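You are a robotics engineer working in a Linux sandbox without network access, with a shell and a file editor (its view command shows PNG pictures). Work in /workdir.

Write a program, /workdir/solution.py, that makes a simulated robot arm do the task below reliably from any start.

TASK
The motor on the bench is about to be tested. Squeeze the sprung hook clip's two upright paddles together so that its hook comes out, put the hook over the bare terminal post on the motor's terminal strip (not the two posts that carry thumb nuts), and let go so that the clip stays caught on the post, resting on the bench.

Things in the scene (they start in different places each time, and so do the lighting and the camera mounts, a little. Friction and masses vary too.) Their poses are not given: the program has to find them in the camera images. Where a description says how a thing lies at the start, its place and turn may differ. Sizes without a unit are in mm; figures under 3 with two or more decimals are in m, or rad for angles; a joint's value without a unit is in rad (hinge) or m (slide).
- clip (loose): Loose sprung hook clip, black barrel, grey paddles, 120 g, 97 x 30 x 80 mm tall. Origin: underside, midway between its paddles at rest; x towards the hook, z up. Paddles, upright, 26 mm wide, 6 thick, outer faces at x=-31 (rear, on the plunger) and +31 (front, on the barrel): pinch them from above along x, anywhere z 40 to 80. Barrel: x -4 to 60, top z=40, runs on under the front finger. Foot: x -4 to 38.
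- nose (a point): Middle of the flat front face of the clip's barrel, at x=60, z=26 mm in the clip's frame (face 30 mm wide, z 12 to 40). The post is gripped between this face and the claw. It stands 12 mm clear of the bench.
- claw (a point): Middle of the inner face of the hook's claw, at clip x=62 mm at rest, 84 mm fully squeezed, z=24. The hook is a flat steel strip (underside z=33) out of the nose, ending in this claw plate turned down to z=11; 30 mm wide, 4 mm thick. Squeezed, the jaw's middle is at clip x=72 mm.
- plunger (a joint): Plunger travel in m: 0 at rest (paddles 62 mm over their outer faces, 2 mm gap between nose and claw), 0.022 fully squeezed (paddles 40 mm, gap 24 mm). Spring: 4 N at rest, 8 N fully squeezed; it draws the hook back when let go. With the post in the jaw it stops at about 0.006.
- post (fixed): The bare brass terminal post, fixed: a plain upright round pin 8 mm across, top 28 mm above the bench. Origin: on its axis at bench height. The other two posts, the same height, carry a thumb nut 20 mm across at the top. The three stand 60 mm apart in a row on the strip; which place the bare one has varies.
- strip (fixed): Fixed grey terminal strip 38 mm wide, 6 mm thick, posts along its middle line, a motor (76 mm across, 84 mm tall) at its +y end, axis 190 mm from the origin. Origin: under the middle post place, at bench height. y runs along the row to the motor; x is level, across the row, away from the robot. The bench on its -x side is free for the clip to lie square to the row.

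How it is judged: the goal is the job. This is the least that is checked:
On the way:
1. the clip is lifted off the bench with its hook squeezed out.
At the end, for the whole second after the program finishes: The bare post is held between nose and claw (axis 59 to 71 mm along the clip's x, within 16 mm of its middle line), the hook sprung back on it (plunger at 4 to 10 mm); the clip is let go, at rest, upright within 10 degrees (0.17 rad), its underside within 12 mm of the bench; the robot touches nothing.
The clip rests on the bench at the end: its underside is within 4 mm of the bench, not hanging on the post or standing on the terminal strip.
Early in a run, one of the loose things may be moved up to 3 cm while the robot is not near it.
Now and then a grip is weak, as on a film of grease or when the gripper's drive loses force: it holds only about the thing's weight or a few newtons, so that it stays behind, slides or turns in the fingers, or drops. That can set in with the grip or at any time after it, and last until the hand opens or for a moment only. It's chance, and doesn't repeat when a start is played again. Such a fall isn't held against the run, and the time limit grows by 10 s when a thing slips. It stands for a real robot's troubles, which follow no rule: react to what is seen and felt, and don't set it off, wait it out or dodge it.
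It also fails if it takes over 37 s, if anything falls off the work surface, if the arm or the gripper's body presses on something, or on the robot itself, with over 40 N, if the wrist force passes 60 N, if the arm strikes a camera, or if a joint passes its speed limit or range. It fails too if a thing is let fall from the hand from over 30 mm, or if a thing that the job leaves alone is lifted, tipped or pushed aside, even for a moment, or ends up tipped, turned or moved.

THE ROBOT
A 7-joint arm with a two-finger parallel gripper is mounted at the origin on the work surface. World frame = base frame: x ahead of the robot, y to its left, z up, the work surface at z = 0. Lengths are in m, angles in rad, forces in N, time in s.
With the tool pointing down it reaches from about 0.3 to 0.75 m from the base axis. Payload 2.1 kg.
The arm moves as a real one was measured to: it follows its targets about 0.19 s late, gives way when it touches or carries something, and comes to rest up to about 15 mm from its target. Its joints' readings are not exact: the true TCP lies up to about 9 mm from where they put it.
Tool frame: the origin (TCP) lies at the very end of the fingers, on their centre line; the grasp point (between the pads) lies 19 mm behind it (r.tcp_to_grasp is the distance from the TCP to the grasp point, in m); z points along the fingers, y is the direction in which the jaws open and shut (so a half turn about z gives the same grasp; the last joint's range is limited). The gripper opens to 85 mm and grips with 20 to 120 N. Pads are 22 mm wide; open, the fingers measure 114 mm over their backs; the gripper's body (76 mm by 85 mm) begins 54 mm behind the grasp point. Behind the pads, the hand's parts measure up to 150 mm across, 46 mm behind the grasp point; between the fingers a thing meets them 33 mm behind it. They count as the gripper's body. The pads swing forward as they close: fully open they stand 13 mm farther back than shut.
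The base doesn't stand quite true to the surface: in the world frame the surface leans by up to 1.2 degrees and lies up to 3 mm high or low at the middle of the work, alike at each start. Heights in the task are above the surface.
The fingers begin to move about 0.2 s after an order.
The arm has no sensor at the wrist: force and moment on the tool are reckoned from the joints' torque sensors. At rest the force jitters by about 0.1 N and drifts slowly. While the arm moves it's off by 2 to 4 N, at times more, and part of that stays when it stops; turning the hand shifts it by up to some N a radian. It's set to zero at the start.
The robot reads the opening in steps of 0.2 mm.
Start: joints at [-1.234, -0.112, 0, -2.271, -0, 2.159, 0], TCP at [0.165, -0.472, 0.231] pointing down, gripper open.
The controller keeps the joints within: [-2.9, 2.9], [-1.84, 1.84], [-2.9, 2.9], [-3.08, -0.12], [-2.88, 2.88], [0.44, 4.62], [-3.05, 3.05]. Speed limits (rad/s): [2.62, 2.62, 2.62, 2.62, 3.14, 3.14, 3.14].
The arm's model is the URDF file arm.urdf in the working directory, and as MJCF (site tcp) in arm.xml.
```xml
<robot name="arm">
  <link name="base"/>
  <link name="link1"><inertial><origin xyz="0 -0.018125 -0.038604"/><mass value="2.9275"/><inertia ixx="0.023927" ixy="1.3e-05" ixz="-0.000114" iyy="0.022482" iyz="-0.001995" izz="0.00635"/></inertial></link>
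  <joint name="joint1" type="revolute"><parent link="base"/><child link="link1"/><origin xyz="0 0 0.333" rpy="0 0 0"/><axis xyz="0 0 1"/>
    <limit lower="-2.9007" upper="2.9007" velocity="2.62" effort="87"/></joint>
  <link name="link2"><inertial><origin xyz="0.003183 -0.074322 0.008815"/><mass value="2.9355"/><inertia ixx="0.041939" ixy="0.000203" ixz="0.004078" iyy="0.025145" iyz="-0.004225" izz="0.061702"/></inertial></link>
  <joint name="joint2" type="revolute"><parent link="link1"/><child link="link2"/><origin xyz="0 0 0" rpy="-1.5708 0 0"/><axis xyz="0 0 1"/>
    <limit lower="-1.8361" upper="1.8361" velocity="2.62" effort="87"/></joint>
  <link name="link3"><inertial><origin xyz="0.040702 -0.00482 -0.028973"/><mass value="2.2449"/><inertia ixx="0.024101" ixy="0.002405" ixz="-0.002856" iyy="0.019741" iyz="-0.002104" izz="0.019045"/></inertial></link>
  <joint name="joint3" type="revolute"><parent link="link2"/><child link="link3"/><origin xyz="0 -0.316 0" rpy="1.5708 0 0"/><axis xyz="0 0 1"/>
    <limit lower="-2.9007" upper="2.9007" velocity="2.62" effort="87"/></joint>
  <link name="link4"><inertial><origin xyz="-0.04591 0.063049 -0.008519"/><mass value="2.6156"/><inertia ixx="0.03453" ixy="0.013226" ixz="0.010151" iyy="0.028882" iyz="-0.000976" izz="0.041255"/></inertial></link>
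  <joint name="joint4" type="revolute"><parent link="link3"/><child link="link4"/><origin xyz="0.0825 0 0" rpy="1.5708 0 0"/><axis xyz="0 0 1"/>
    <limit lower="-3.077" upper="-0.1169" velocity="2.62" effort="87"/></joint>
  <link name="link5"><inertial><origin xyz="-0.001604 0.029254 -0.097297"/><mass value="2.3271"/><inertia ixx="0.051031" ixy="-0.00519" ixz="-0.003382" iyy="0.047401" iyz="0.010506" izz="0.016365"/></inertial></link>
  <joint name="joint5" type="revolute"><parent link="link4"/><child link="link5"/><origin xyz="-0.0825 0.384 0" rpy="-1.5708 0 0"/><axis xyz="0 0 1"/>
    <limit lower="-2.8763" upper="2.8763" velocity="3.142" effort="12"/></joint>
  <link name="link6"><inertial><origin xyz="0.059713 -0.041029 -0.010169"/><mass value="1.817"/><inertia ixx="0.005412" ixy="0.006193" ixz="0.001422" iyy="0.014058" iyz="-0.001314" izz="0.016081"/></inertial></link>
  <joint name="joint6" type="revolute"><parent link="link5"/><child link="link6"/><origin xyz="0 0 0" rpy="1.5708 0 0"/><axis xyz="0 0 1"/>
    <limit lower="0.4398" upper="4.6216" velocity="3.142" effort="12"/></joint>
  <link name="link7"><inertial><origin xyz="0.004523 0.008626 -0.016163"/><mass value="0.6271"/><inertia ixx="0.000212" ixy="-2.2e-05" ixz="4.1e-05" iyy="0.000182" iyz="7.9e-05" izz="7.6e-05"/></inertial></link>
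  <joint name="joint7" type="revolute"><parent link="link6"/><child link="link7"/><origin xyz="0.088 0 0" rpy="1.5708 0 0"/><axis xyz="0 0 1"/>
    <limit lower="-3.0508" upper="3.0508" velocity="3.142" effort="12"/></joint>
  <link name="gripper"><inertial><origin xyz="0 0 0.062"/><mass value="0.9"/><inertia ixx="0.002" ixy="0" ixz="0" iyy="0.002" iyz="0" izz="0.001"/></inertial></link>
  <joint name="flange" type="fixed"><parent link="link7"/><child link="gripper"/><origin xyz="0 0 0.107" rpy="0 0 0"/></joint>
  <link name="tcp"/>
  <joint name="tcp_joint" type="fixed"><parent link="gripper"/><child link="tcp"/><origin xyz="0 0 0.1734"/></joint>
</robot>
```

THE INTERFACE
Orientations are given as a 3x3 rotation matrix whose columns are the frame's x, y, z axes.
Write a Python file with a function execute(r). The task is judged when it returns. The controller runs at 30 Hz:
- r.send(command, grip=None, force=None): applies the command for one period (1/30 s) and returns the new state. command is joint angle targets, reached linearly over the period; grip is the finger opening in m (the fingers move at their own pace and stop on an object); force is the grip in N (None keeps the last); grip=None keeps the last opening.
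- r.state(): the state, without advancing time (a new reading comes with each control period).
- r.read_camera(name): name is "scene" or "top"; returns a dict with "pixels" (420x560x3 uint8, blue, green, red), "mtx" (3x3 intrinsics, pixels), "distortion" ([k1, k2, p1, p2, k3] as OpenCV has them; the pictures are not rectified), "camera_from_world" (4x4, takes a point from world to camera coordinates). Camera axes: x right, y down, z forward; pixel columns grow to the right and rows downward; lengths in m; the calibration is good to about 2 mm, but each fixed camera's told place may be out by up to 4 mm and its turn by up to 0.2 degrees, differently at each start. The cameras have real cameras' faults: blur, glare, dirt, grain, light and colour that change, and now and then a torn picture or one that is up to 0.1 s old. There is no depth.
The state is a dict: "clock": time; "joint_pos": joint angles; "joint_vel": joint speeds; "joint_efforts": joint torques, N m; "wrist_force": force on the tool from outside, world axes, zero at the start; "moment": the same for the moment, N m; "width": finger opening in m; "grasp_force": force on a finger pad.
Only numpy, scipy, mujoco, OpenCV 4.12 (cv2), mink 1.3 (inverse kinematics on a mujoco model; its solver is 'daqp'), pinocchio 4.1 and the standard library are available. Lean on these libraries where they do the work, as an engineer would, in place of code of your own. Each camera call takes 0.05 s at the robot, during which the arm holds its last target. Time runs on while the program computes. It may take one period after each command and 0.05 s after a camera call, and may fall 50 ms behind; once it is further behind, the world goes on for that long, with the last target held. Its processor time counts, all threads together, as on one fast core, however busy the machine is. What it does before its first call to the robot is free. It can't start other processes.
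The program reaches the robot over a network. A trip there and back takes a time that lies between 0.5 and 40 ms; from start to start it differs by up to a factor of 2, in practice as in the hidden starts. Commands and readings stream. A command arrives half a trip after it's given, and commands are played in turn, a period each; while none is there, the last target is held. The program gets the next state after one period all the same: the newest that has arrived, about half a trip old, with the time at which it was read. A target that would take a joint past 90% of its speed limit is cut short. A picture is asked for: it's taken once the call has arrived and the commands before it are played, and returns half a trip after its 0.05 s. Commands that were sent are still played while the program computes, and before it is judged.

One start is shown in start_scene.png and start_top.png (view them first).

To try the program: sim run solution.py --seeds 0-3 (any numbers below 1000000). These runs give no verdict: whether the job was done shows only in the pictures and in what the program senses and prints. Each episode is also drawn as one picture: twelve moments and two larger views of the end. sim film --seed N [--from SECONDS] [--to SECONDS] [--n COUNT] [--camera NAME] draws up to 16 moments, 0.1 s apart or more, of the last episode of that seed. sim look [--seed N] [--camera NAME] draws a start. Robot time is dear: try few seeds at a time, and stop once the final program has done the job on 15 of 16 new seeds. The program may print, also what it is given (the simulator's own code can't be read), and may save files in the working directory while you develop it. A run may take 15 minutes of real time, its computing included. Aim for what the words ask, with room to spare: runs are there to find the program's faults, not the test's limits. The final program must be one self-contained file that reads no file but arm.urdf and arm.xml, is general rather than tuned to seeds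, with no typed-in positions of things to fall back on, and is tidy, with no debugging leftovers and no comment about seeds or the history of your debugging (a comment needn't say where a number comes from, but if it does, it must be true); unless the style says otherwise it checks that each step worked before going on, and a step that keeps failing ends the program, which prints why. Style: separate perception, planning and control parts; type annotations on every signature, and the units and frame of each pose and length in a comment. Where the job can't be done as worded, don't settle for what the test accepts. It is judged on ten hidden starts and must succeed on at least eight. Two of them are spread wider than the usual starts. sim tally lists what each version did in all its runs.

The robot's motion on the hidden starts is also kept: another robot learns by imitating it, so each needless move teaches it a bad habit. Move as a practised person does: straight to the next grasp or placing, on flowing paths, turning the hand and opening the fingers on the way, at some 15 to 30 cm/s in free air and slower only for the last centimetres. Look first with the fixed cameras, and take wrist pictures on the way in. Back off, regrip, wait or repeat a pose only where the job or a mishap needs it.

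View /workdir/start_scene.png

View /workdir/start_top.png

```bash
cd /workdir; ls -la; cat arm.xml; sim --help; sim run --help; sim look --help; sim film --help; nproc; python3 --version
```

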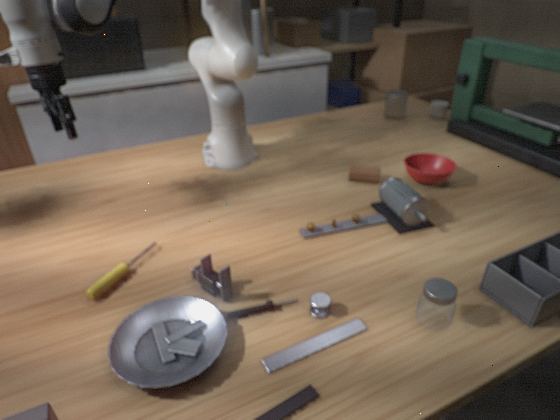

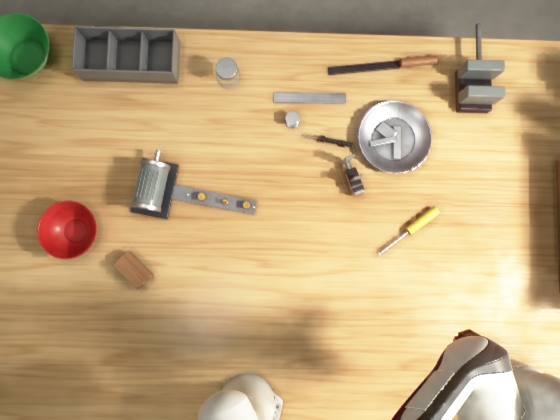

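```text
total 596
drwxr-xr-x  3 agent agent   4096 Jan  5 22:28 .
drwxr-xr-x 23 root  root    4096 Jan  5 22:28 ..
-rw-r--r--  1 agent agent   3548 Jan  1  1970 arm.urdf
-rw-r--r--  1 agent agent   2521 Jan  1  1970 arm.xml
drwxr-xr-x  2 agent agent   4096 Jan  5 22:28 pics
-rw-r--r--  1 agent agent 346955 Jan  1  1970 start_scene.png
-rw-r--r--  1 agent agent 239437 Jan  1  1970 start_top.png
<mujoco model="arm">
  <compiler angle="radian" eulerseq="XYZ"/>
  <worldbody>
    <body name="link1" pos="0 0 0.333" euler="0 0 0">
      <joint name="joint1" axis="0 0 1" range="-2.9007 2.9007" armature="0.187"/>
      <inertial pos="0 -0.018125 -0.038604" mass="2.9275" fullinertia="0.023927 0.022482 0.00635 1.3e-05 -0.000114 -0.001995"/>
      <body name="link2" pos="0 0 0" euler="-1.5708 0 0">
        <joint name="joint2" axis="0 0 1" range="-1.8361 1.8361" armature="0.0886"/>
        <inertial pos="0.003183 -0.074322 0.008815" mass="2.9355" fullinertia="0.041939 0.025145 0.061702 0.000203 0.004078 -0.004225"/>
        <body name="link3" pos="0 -0.316 0" euler="1.5708 0 0">
          <joint name="joint3" axis="0 0 1" range="-2.9007 2.9007" armature="0.0942"/>
          <inertial pos="0.040702 -0.00482 -0.028973" mass="2.2449" fullinertia="0.024101 0.019741 0.019045 0.002405 -0.002856 -0.002104"/>
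          <body name="link4" pos="0.0825 0 0" euler="1.5708 0 0">
            <joint name="joint4" axis="0 0 1" range="-3.077 -0.1169" armature="0.119"/>
            <inertial pos="-0.04591 0.063049 -0.008519" mass="2.6156" fullinertia="0.03453 0.028882 0.041255 0.013226 0.010151 -0.000976"/>
            <body name="link5" pos="-0.0825 0.384 0" euler="-1.5708 0 0">
              <joint name="joint5" axis="0 0 1" range="-2.8763 2.8763" armature="0.0706"/>
              <inertial pos="-0.001604 0.029254 -0.097297" mass="2.3271" fullinertia="0.051031 0.047401 0.016365 -0.00519 -0.003382 0.010506"/>
              <body name="link6" pos="0 0 0" euler="1.5708 0 0">
                <joint name="joint6" axis="0 0 1" range="0.4398 4.6216" armature="0.0382"/>
                <inertial pos="0.059713 -0.041029 -0.010169" mass="1.817" fullinertia="0.005412 0.014058 0.016081 0.006193 0.001422 -0.001314"/>
                <body name="link7" pos="0.088 0 0" euler="1.5708 0 0">
                  <joint name="joint7" axis="0 0 1" range="-3.0508 3.0508" armature="0.0348"/>
                  <inertial pos="0.004523 0.008626 -0.016163" mass="0.6271" fullinertia="0.000212 0.000182 7.6e-05 -2.2e-05 4.1e-05 7.9e-05"/>
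                  <body name="gripper" pos="0 0 0.107" euler="0 0 0">
                    <inertial pos="0 0 0.062" mass="0.9" diaginertia="0.002 0.002 0.001"/>
                    <site name="tcp" pos="0 0 0.1734"/>
                  </body>
                </body>
              </body>
            </body>
          </body>
        </body>
      </body>
    </body>
  </worldbody>
</mujoco>usage: sim [-h] {run,look,film,tally} ...

positional arguments:
  {run,look,film,tally}

options:
  -h, --help            show this help message and exit
usage: sim run [-h] [--seeds SEEDS] [--film] program

positional arguments:
  program

options:
  -h, --help     show this help message and exit
  --seeds SEEDS
  --film
usage: sim look [-h] [--seed SEED] [--camera CAMERA]

options:
  -h, --help       show this help message and exit
  --seed SEED
  --camera CAMERA
usage: sim film [-h] [--seed SEED] [--from START] [--to STOP] [--n N]
                [--camera CAMERA]

options:
  -h, --help       show this help message and exit
  --seed SEED
  --from START
  --to STOP
  --n N
  --camera CAMERA
4
Python 3.13.15
```

```bash
cd /workdir; mkdir -p data; cat > cap.py <<'E'
import numpy as np, pickle, os, time
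def execute(r):
    out={'scene':[], 'top':[]}
    print([a for a in dir(r) if not a.startswith('_')])
    print(r.state())
    for i in range(4):
        for c in out: out[c].append(r.read_camera(c))
    print(r.state()['clock'])
    for c in out:
        print(c,{k:v for k,v in out[c][0].items() if k!='pixels'})
    pickle.dump(out,open('data/cap_%d.pkl'%(time.time_ns()),'wb'))
E
time sim run cap.py --seeds 0-1; ls data pics; sim look --seed 2; ls pics
```

```text
seed 0: ran (1.71 s)
  peaks (forces smoothed over 0.04 s; joint_speed as a share of its limit): {'wrist_N': 0.04, 'joint_speed': 0.0}
  printed:
    ['IKError', 'read_camera', 'send', 'state', 'tcp_to_grasp']
    {'clock': 0.0, 'joint_pos': array([-1.23400867e+00, -1.12609050e-01,  1.62728844e-05, -2.27486173e+00,
           -2.26794690e-07,  2.15899413e+00,  1.59753432e-05]), 'joint_vel': array([-0.00303661, -0.00149213, -0.0022089 , -0.00025453,  0.00168307,
            0.00415185, -0.00143286]), 'joint_efforts': array([  0.29509893, -27.0470161 ,   0.27172035,  23.21444505,
             0.65884754,   2.49335774,   0.09646035]), 'wrist_force': array([0., 0., 0.]), 'moment': array([-0.00173904, -0.00112488, -0.0026158 ]), 'grasp_force': 0.0, 'width': 0.08547}
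    0.4083
    scene {'mtx': array([[405.22416667,   0.        , 279.68083333],
           [  0.        , 405.04916667, 214.365     ],
           [  0.        ,   0.        ,   1.        ]]), 'distortion': array([-7.390e-03, -5.318e-02, -5.800e-04,  2.000e-05,  3.621e-02]), 'camera_from_world': array([[ 0.45754717,  0.88914356, -0.00862097, -0.16073797],
           [ 0.4745675 , -0.25238527, -0.84325996, -0.21311923],
           [-0.75195497,  0.38173997, -0.53743681,  1.3807584 ],
           [ 0.        ,  0.        ,  0.        ,  1.        ]])}
    top {'mtx': array([[445.4625,   0.    , 277.575 ],
           [  0.    , 445.4625, 215.7125],
           [  0.    ,   0.    ,   1.    ]]), 'distortion': array([-0.0003,  0.    ,  0.    ,  0.    ,  0.    ]), 'camera_from_world': array([[ 0.012549  , -0.99986245,  0.01084449, -0.07022902],
           [-0.99607167, -0.0134507 , -0.08752321,  0.49351319],
           [ 0.08765704, -0.00970356, -0.99610345,  1.1588518 ],
           [ 0.        ,  0.        ,  0.        ,  1.        ]])}
seed 1: ran (1.72 s)
  peaks (forces smoothed over 0.04 s; joint_speed as a share of its limit): {'wrist_N': 0.04, 'joint_speed': 0.0}
  printed:
    ['IKError', 'read_camera', 'send', 'state', 'tcp_to_grasp']
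    {'clock': 0.0, 'joint_pos': array([-1.23399845e+00, -1.12599683e-01,  2.01795932e-06, -2.27487190e+00,
            2.66068081e-06,  2.15902116e+00, -4.22838957e-06]), 'joint_vel': array([-0.00261022, -0.00040925,  0.0033542 ,  0.00226798,  0.00204908,
            0.00193855, -0.00059748]), 'joint_efforts': array([  0.30014598, -27.00946126,   0.28977434,  23.2591499 ,
             0.69230092,   2.50778143,   0.09587234]), 'wrist_force': array([0., 0., 0.]), 'moment': array([ 0.00258129, -0.00590588,  0.00174731]), 'grasp_force': 0.0, 'width': 0.08547}
    0.4167
    scene {'mtx': array([[405.22416667,   0.        , 279.68083333],
           [  0.        , 405.04916667, 214.365     ],
           [  0.        ,   0.        ,   1.        ]]), 'distortion': array([-7.390e-03, -5.318e-02, -5.800e-04,  2.000e-05,  3.621e-02]), 'camera_from_world': array([[ 0.46864266,  0.88284704, -0.0309056 , -0.17438407],
           [ 0.48944122, -0.28861731, -0.82288963, -0.2425857 ],
           [-0.73540557,  0.37051471, -0.56736012,  1.35408823],
           [ 0.        ,  0.        ,  0.        ,  1.        ]])}
    top {'mtx': array([[445.4625,   0.    , 277.575 ],
           [  0.    , 445.4625, 215.7125],
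           [  0.    ,   0.    ,   1.    ]]), 'distortion': array([-0.0003,  0.    ,  0.    ,  0.    ,  0.    ]), 'camera_from_world': array([[ 0.01449263, -0.99917395,  0.03796561, -0.08312369],
           [-0.99575678, -0.01787312, -0.09027174,  0.49696739],
           [ 0.09087574, -0.03649624, -0.99519326,  1.13898356],
           [ 0.        ,  0.        ,  0.        ,  1.        ]])}
2 run
data:
cap_1799188105978759103.pkl
cap_1799188106079864146.pkl

pics:
picture: /workdir/pics/look_1.png
look_1.png

real	0m3.842s
user	0m0.023s
sys	0m0.000s
```

```bash
cd /workdir; cat > cap.py <<'E'
import numpy as np, pickle, os, time
def execute(r):
    out={'scene':[], 'top':[]}
    for i in range(4):
        for c in out: out[c].append(r.read_camera(c))
    n='data/cap_%d.pkl'%(time.time_ns())
    print(n, r.tcp_to_grasp)
    pickle.dump(out,open(n,'wb'))
E
python3 - <<'E'
import pickle,glob,os
for f in glob.glob('/workdir/data/cap_*'):
    d=pickle.load(open(f,'rb'))
    s=0 if abs(d['top'][0]['camera_from_world'][0,0]-0.012549)<1e-6 else 1
    os.rename(f,'/workdir/data/s%d.pkl'%s)
E
sim run cap.py --seeds 2-15 > log.txt; head -8 log.txt
python3 - <<'E'
import re,os,pickle,cv2,numpy as np
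t=open('log.txt').read()
for s,f in re.findall(r'seed (\d+):.*?(data/cap_\d+.pkl)',t,re.S): os.rename(f,'data/s%s.pkl'%s)
for c in ('top','scene'):
  for k in range(2):
    ims=[pickle.load(open('data/s%d.pkl'%s,'rb'))[c][0]['pixels'] for s in range(k*7,k*7+9)]
    cv2.imwrite('pics/all_%s%d.png'%(c,k),np.vstack([np.hstack(ims[i*3:i*3+3]) for i in range(3)]))
E
```

View /workdir/pics/all_top0.png

View /workdir/pics/all_scene0.png

View /workdir/pics/all_top1.png

View /workdir/pics/all_scene1.png

```text
seed 2: ran (1.71 s)
  peaks (forces smoothed over 0.04 s; joint_speed as a share of its limit): {'wrist_N': 0.04, 'joint_speed': 0.0}
  printed:
    data/cap_1799188119309851958.pkl 0.0187
seed 3: ran (1.72 s)
  peaks (forces smoothed over 0.04 s; joint_speed as a share of its limit): {'wrist_N': 0.04, 'joint_speed': 0.0}
  printed:
    data/cap_1799188119849358964.pkl 0.0187
```

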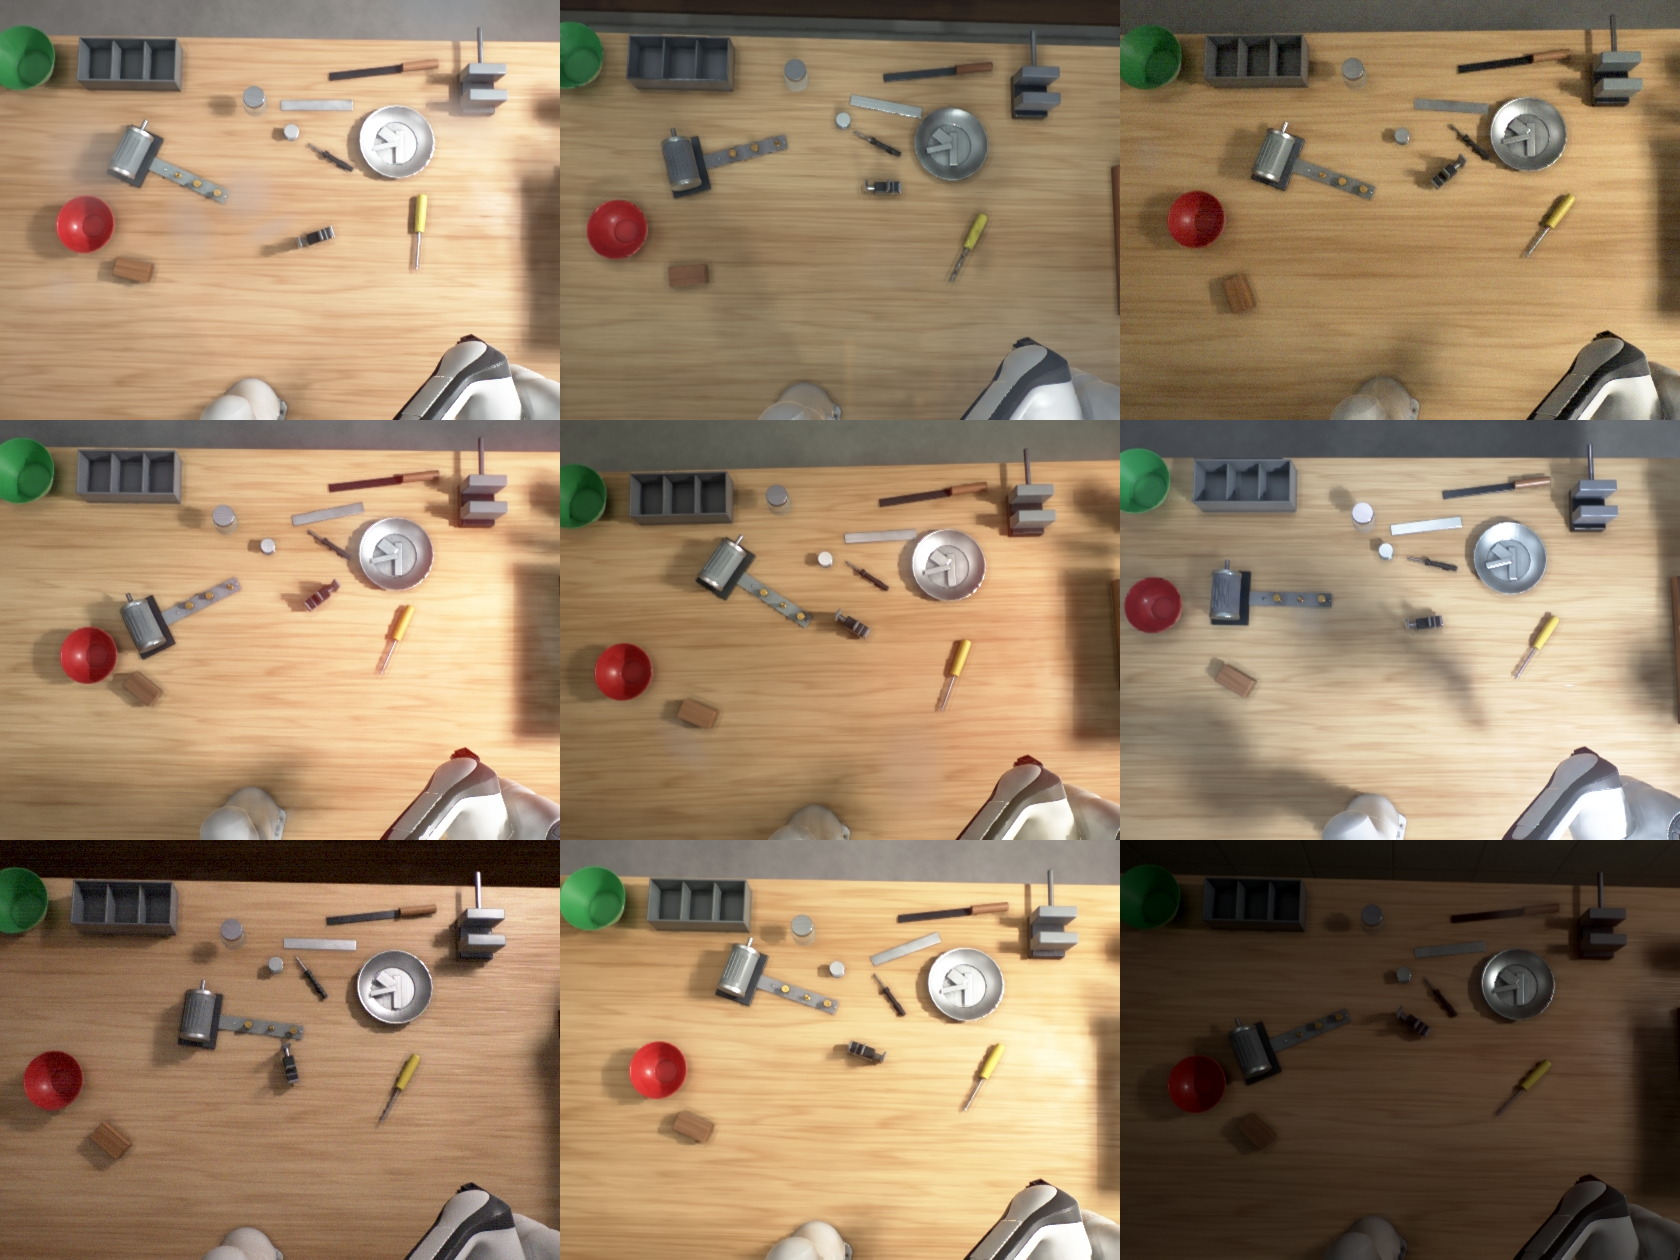

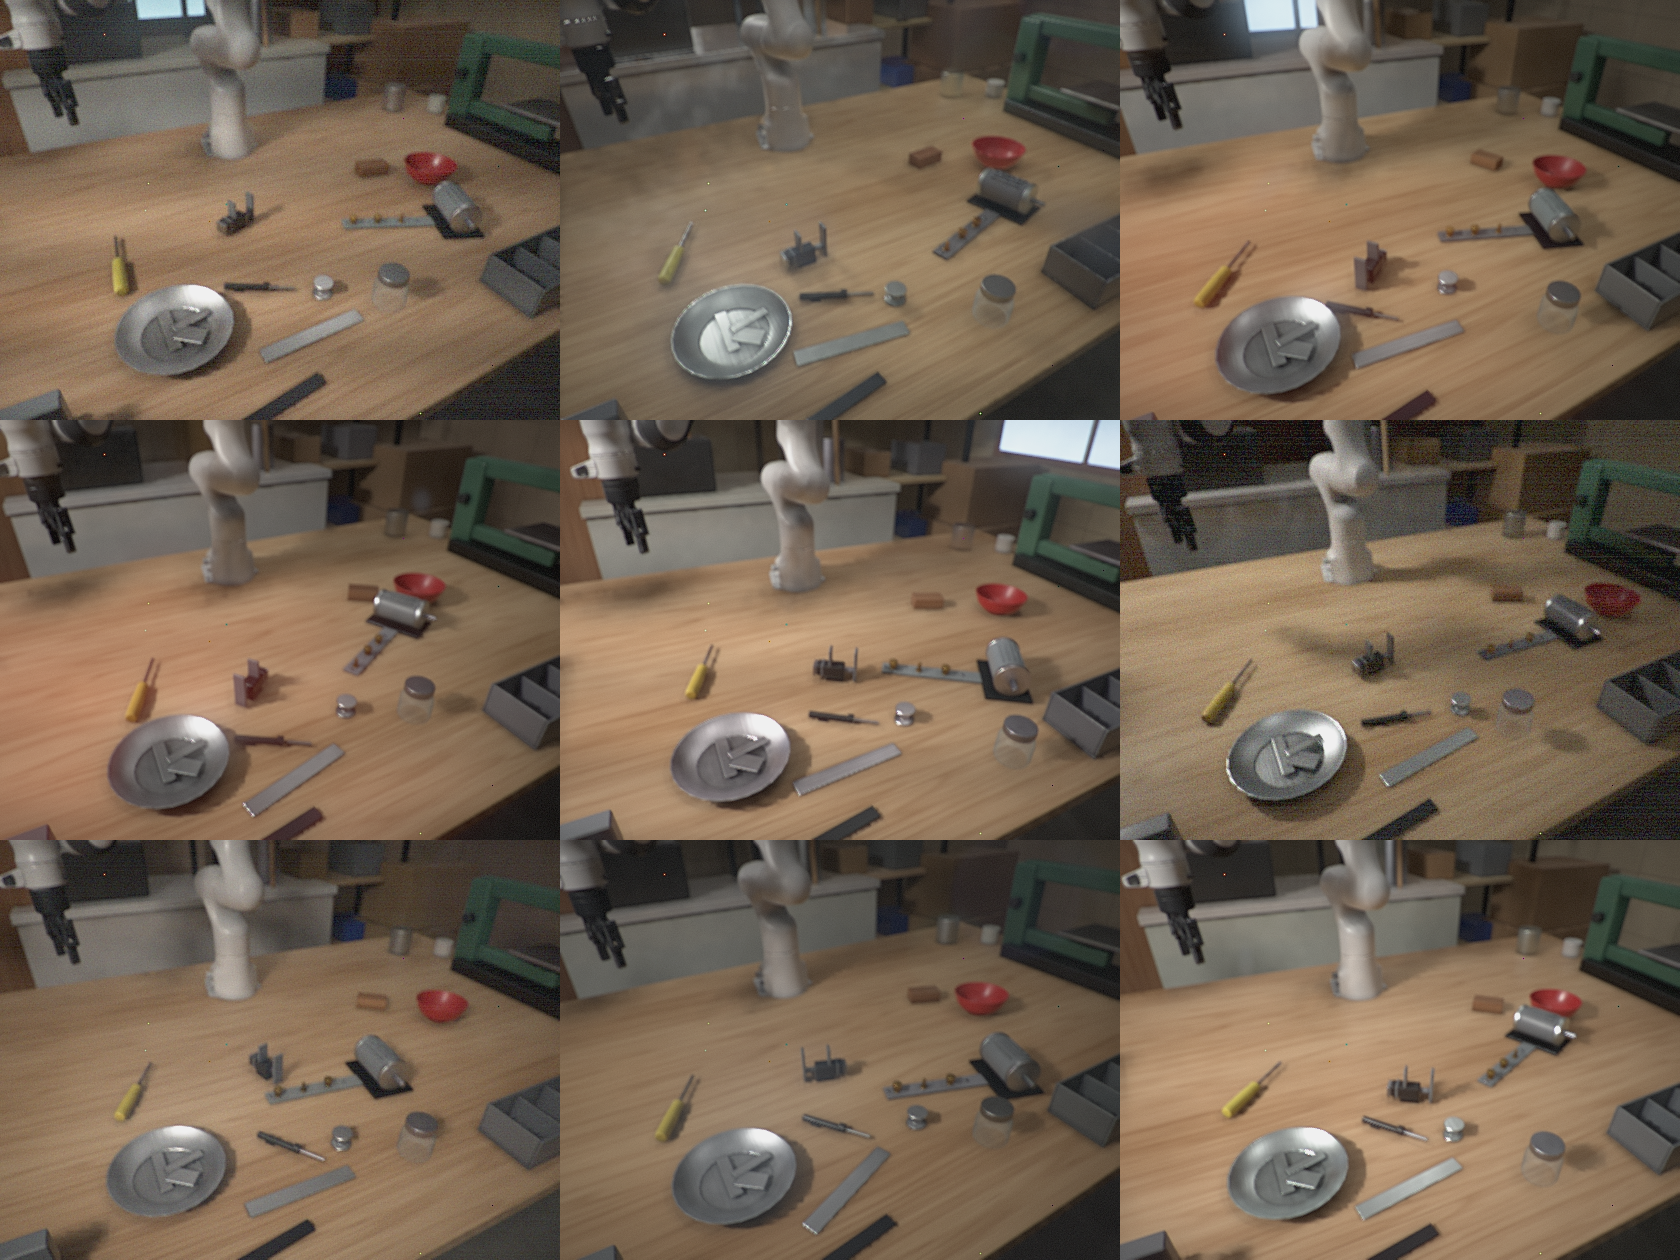

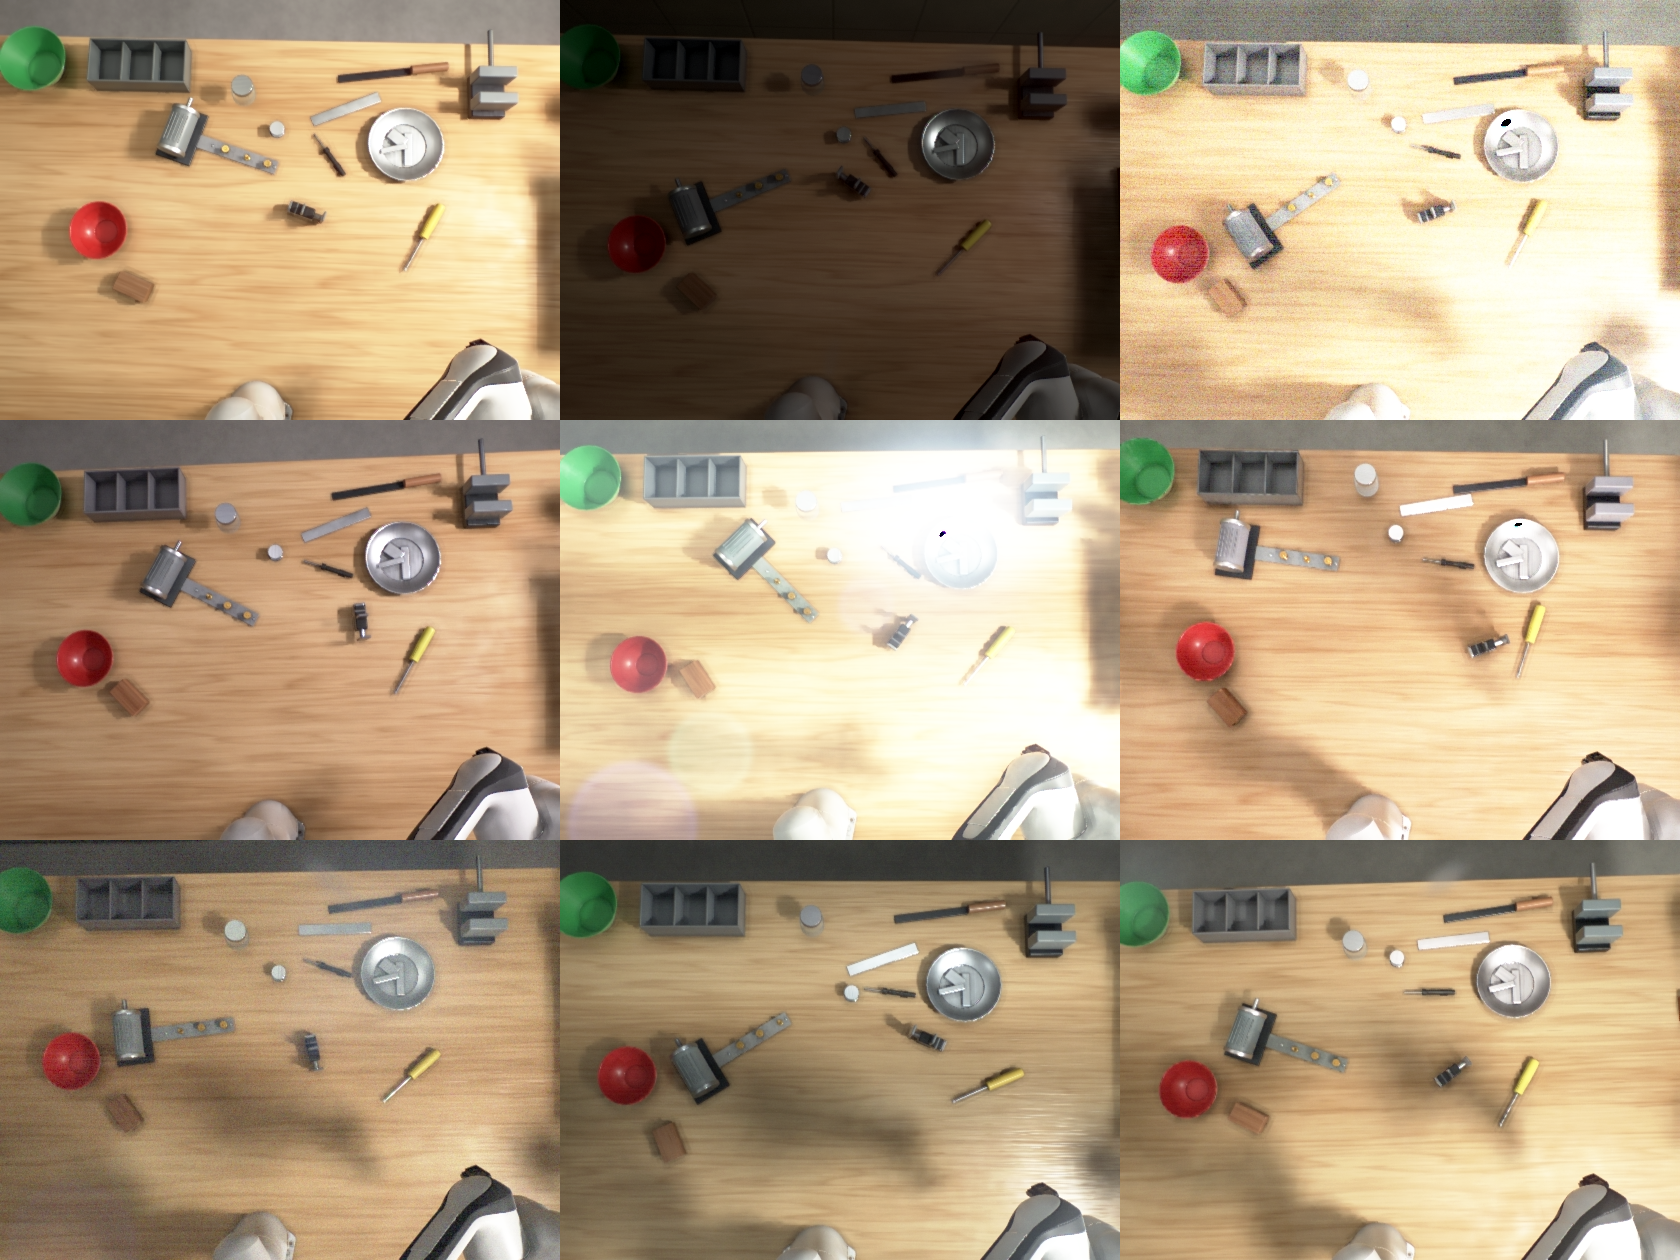

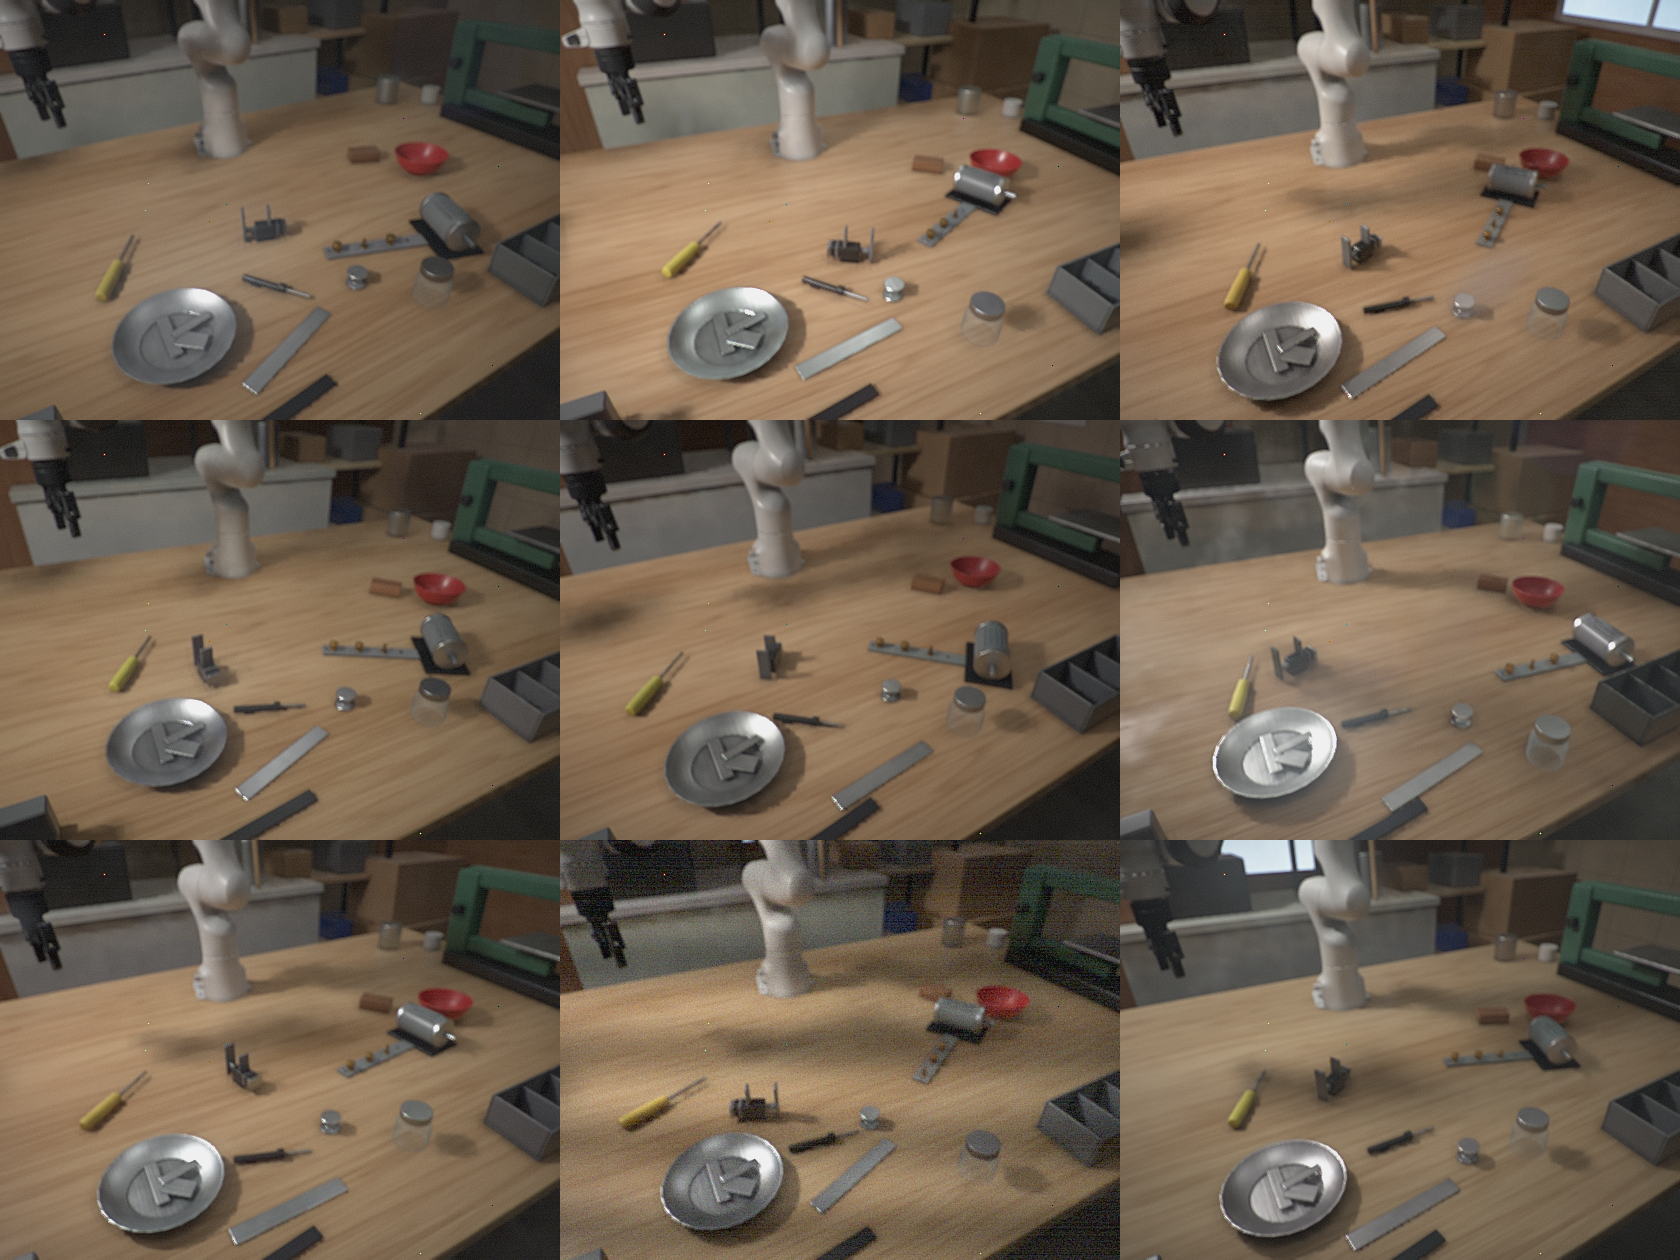

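```bash
cd /workdir; cat > z.py <<'E'
import pickle,cv2,numpy as np
top={0:(316,237),1:(322,186),2:(328,173),3:(321,176),4:(292,205),5:(305,202),6:(290,225),7:(306,212),8:(292,182),9:(315,212),10:(361,201),11:(341,212),12:(368,226),13:(312,211),14:(367,198),15:(332,232)}
def avg(d,c): return np.mean([f['pixels'] for f in d[c]],0)
def proj(f,P):
    T=f['camera_from_world'];return cv2.projectPoints(np.array(P,float).reshape(-1,3),cv2.Rodrigues(T[:3,:3])[0],T[:3,3],f['mtx'],f['distortion'])[0].reshape(-1,2)
def back(f,uv,z):
    T=np.linalg.inv(f['camera_from_world']);d=T[:3,:3]@np.linalg.inv(f['mtx'])@[*uv,1];return T[:3,3]+d*(z-T[2,3])/d[2]
if __name__=='__main__':
  ts=[]
  for s,uv in top.items():
    d=pickle.load(open('data/s%d.pkl'%s,'rb'))
    P=back(d['top'][0],uv,.035);print(s,P.round(3),np.linalg.inv(d['top'][0]['camera_from_world'])[:3,3].round(3),np.linalg.inv(d['scene'][0]['camera_from_world'])[:3,3].round(3))
    for c in('top','scene'):
        u=proj(d[c][0],P)[0]
        im=cv2.getRectSubPix(avg(d,c).astype(np.float32),(66,66),(int(u[0])+.5,int(u[1])+.5))
        im=im*min(4,230/np.percentile(im,95))
        ts.append(cv2.resize(im,None,fx=4,fy=4,interpolation=cv2.INTER_CUBIC))
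  cv2.imwrite('pics/z.png',np.vstack([np.hstack(ts[i*8:i*8+8]) for i in range(4)]))
E
python3 z.py
```

View /workdir/pics/z.png

View /workdir/pics/look_1.png

```text
0 [ 0.439 -0.165  0.035] [ 0.391 -0.052  1.198] [ 1.213 -0.438  0.561]
1 [ 0.577 -0.19   0.035] [ 0.393 -0.033  1.182] [ 1.196 -0.418  0.563]
2 [ 0.596 -0.169  0.035] [ 0.389 -0.06   1.181] [ 1.186 -0.413  0.557]
3 [ 0.581 -0.182  0.035] [ 0.418 -0.064  1.214] [ 1.202 -0.414  0.558]
4 [ 0.538 -0.113  0.035] [ 0.409 -0.061  1.206] [ 1.226 -0.423  0.55 ]
5 [ 0.523 -0.147  0.035] [ 0.396 -0.053  1.213] [ 1.224 -0.418  0.558]
6 [ 0.485 -0.105  0.035] [ 0.388 -0.049  1.179] [ 1.215 -0.412  0.566]
7 [ 0.508 -0.12   0.035] [ 0.378 -0.052  1.19 ] [ 1.188 -0.433  0.538]
8 [ 0.584 -0.097  0.035] [ 0.392 -0.037  1.214] [ 1.211 -0.4    0.556]
9 [ 0.52  -0.149  0.035] [ 0.405 -0.059  1.198] [ 1.185 -0.419  0.565]
10 [ 0.527 -0.258  0.035] [ 0.388 -0.058  1.202] [ 1.224 -0.427  0.539]
11 [ 0.48  -0.214  0.035] [ 0.404 -0.051  1.215] [ 1.195 -0.423  0.57 ]
12 [ 0.458 -0.286  0.035] [ 0.401 -0.039  1.187] [ 1.225 -0.41   0.542]
13 [ 0.496 -0.142  0.035] [ 0.416 -0.042  1.209] [ 1.186 -0.407  0.539]
14 [ 0.556 -0.277  0.035] [ 0.421 -0.039  1.189] [ 1.188 -0.401  0.575]
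15 [ 0.46  -0.207  0.035] [ 0.42  -0.064  1.207] [ 1.195 -0.428  0.533]
[ WARN:0@0.125] global loadsave.cpp:1063 imwrite_ Unsupported depth image for selected encoder is fallbacked to CV_8U.
```

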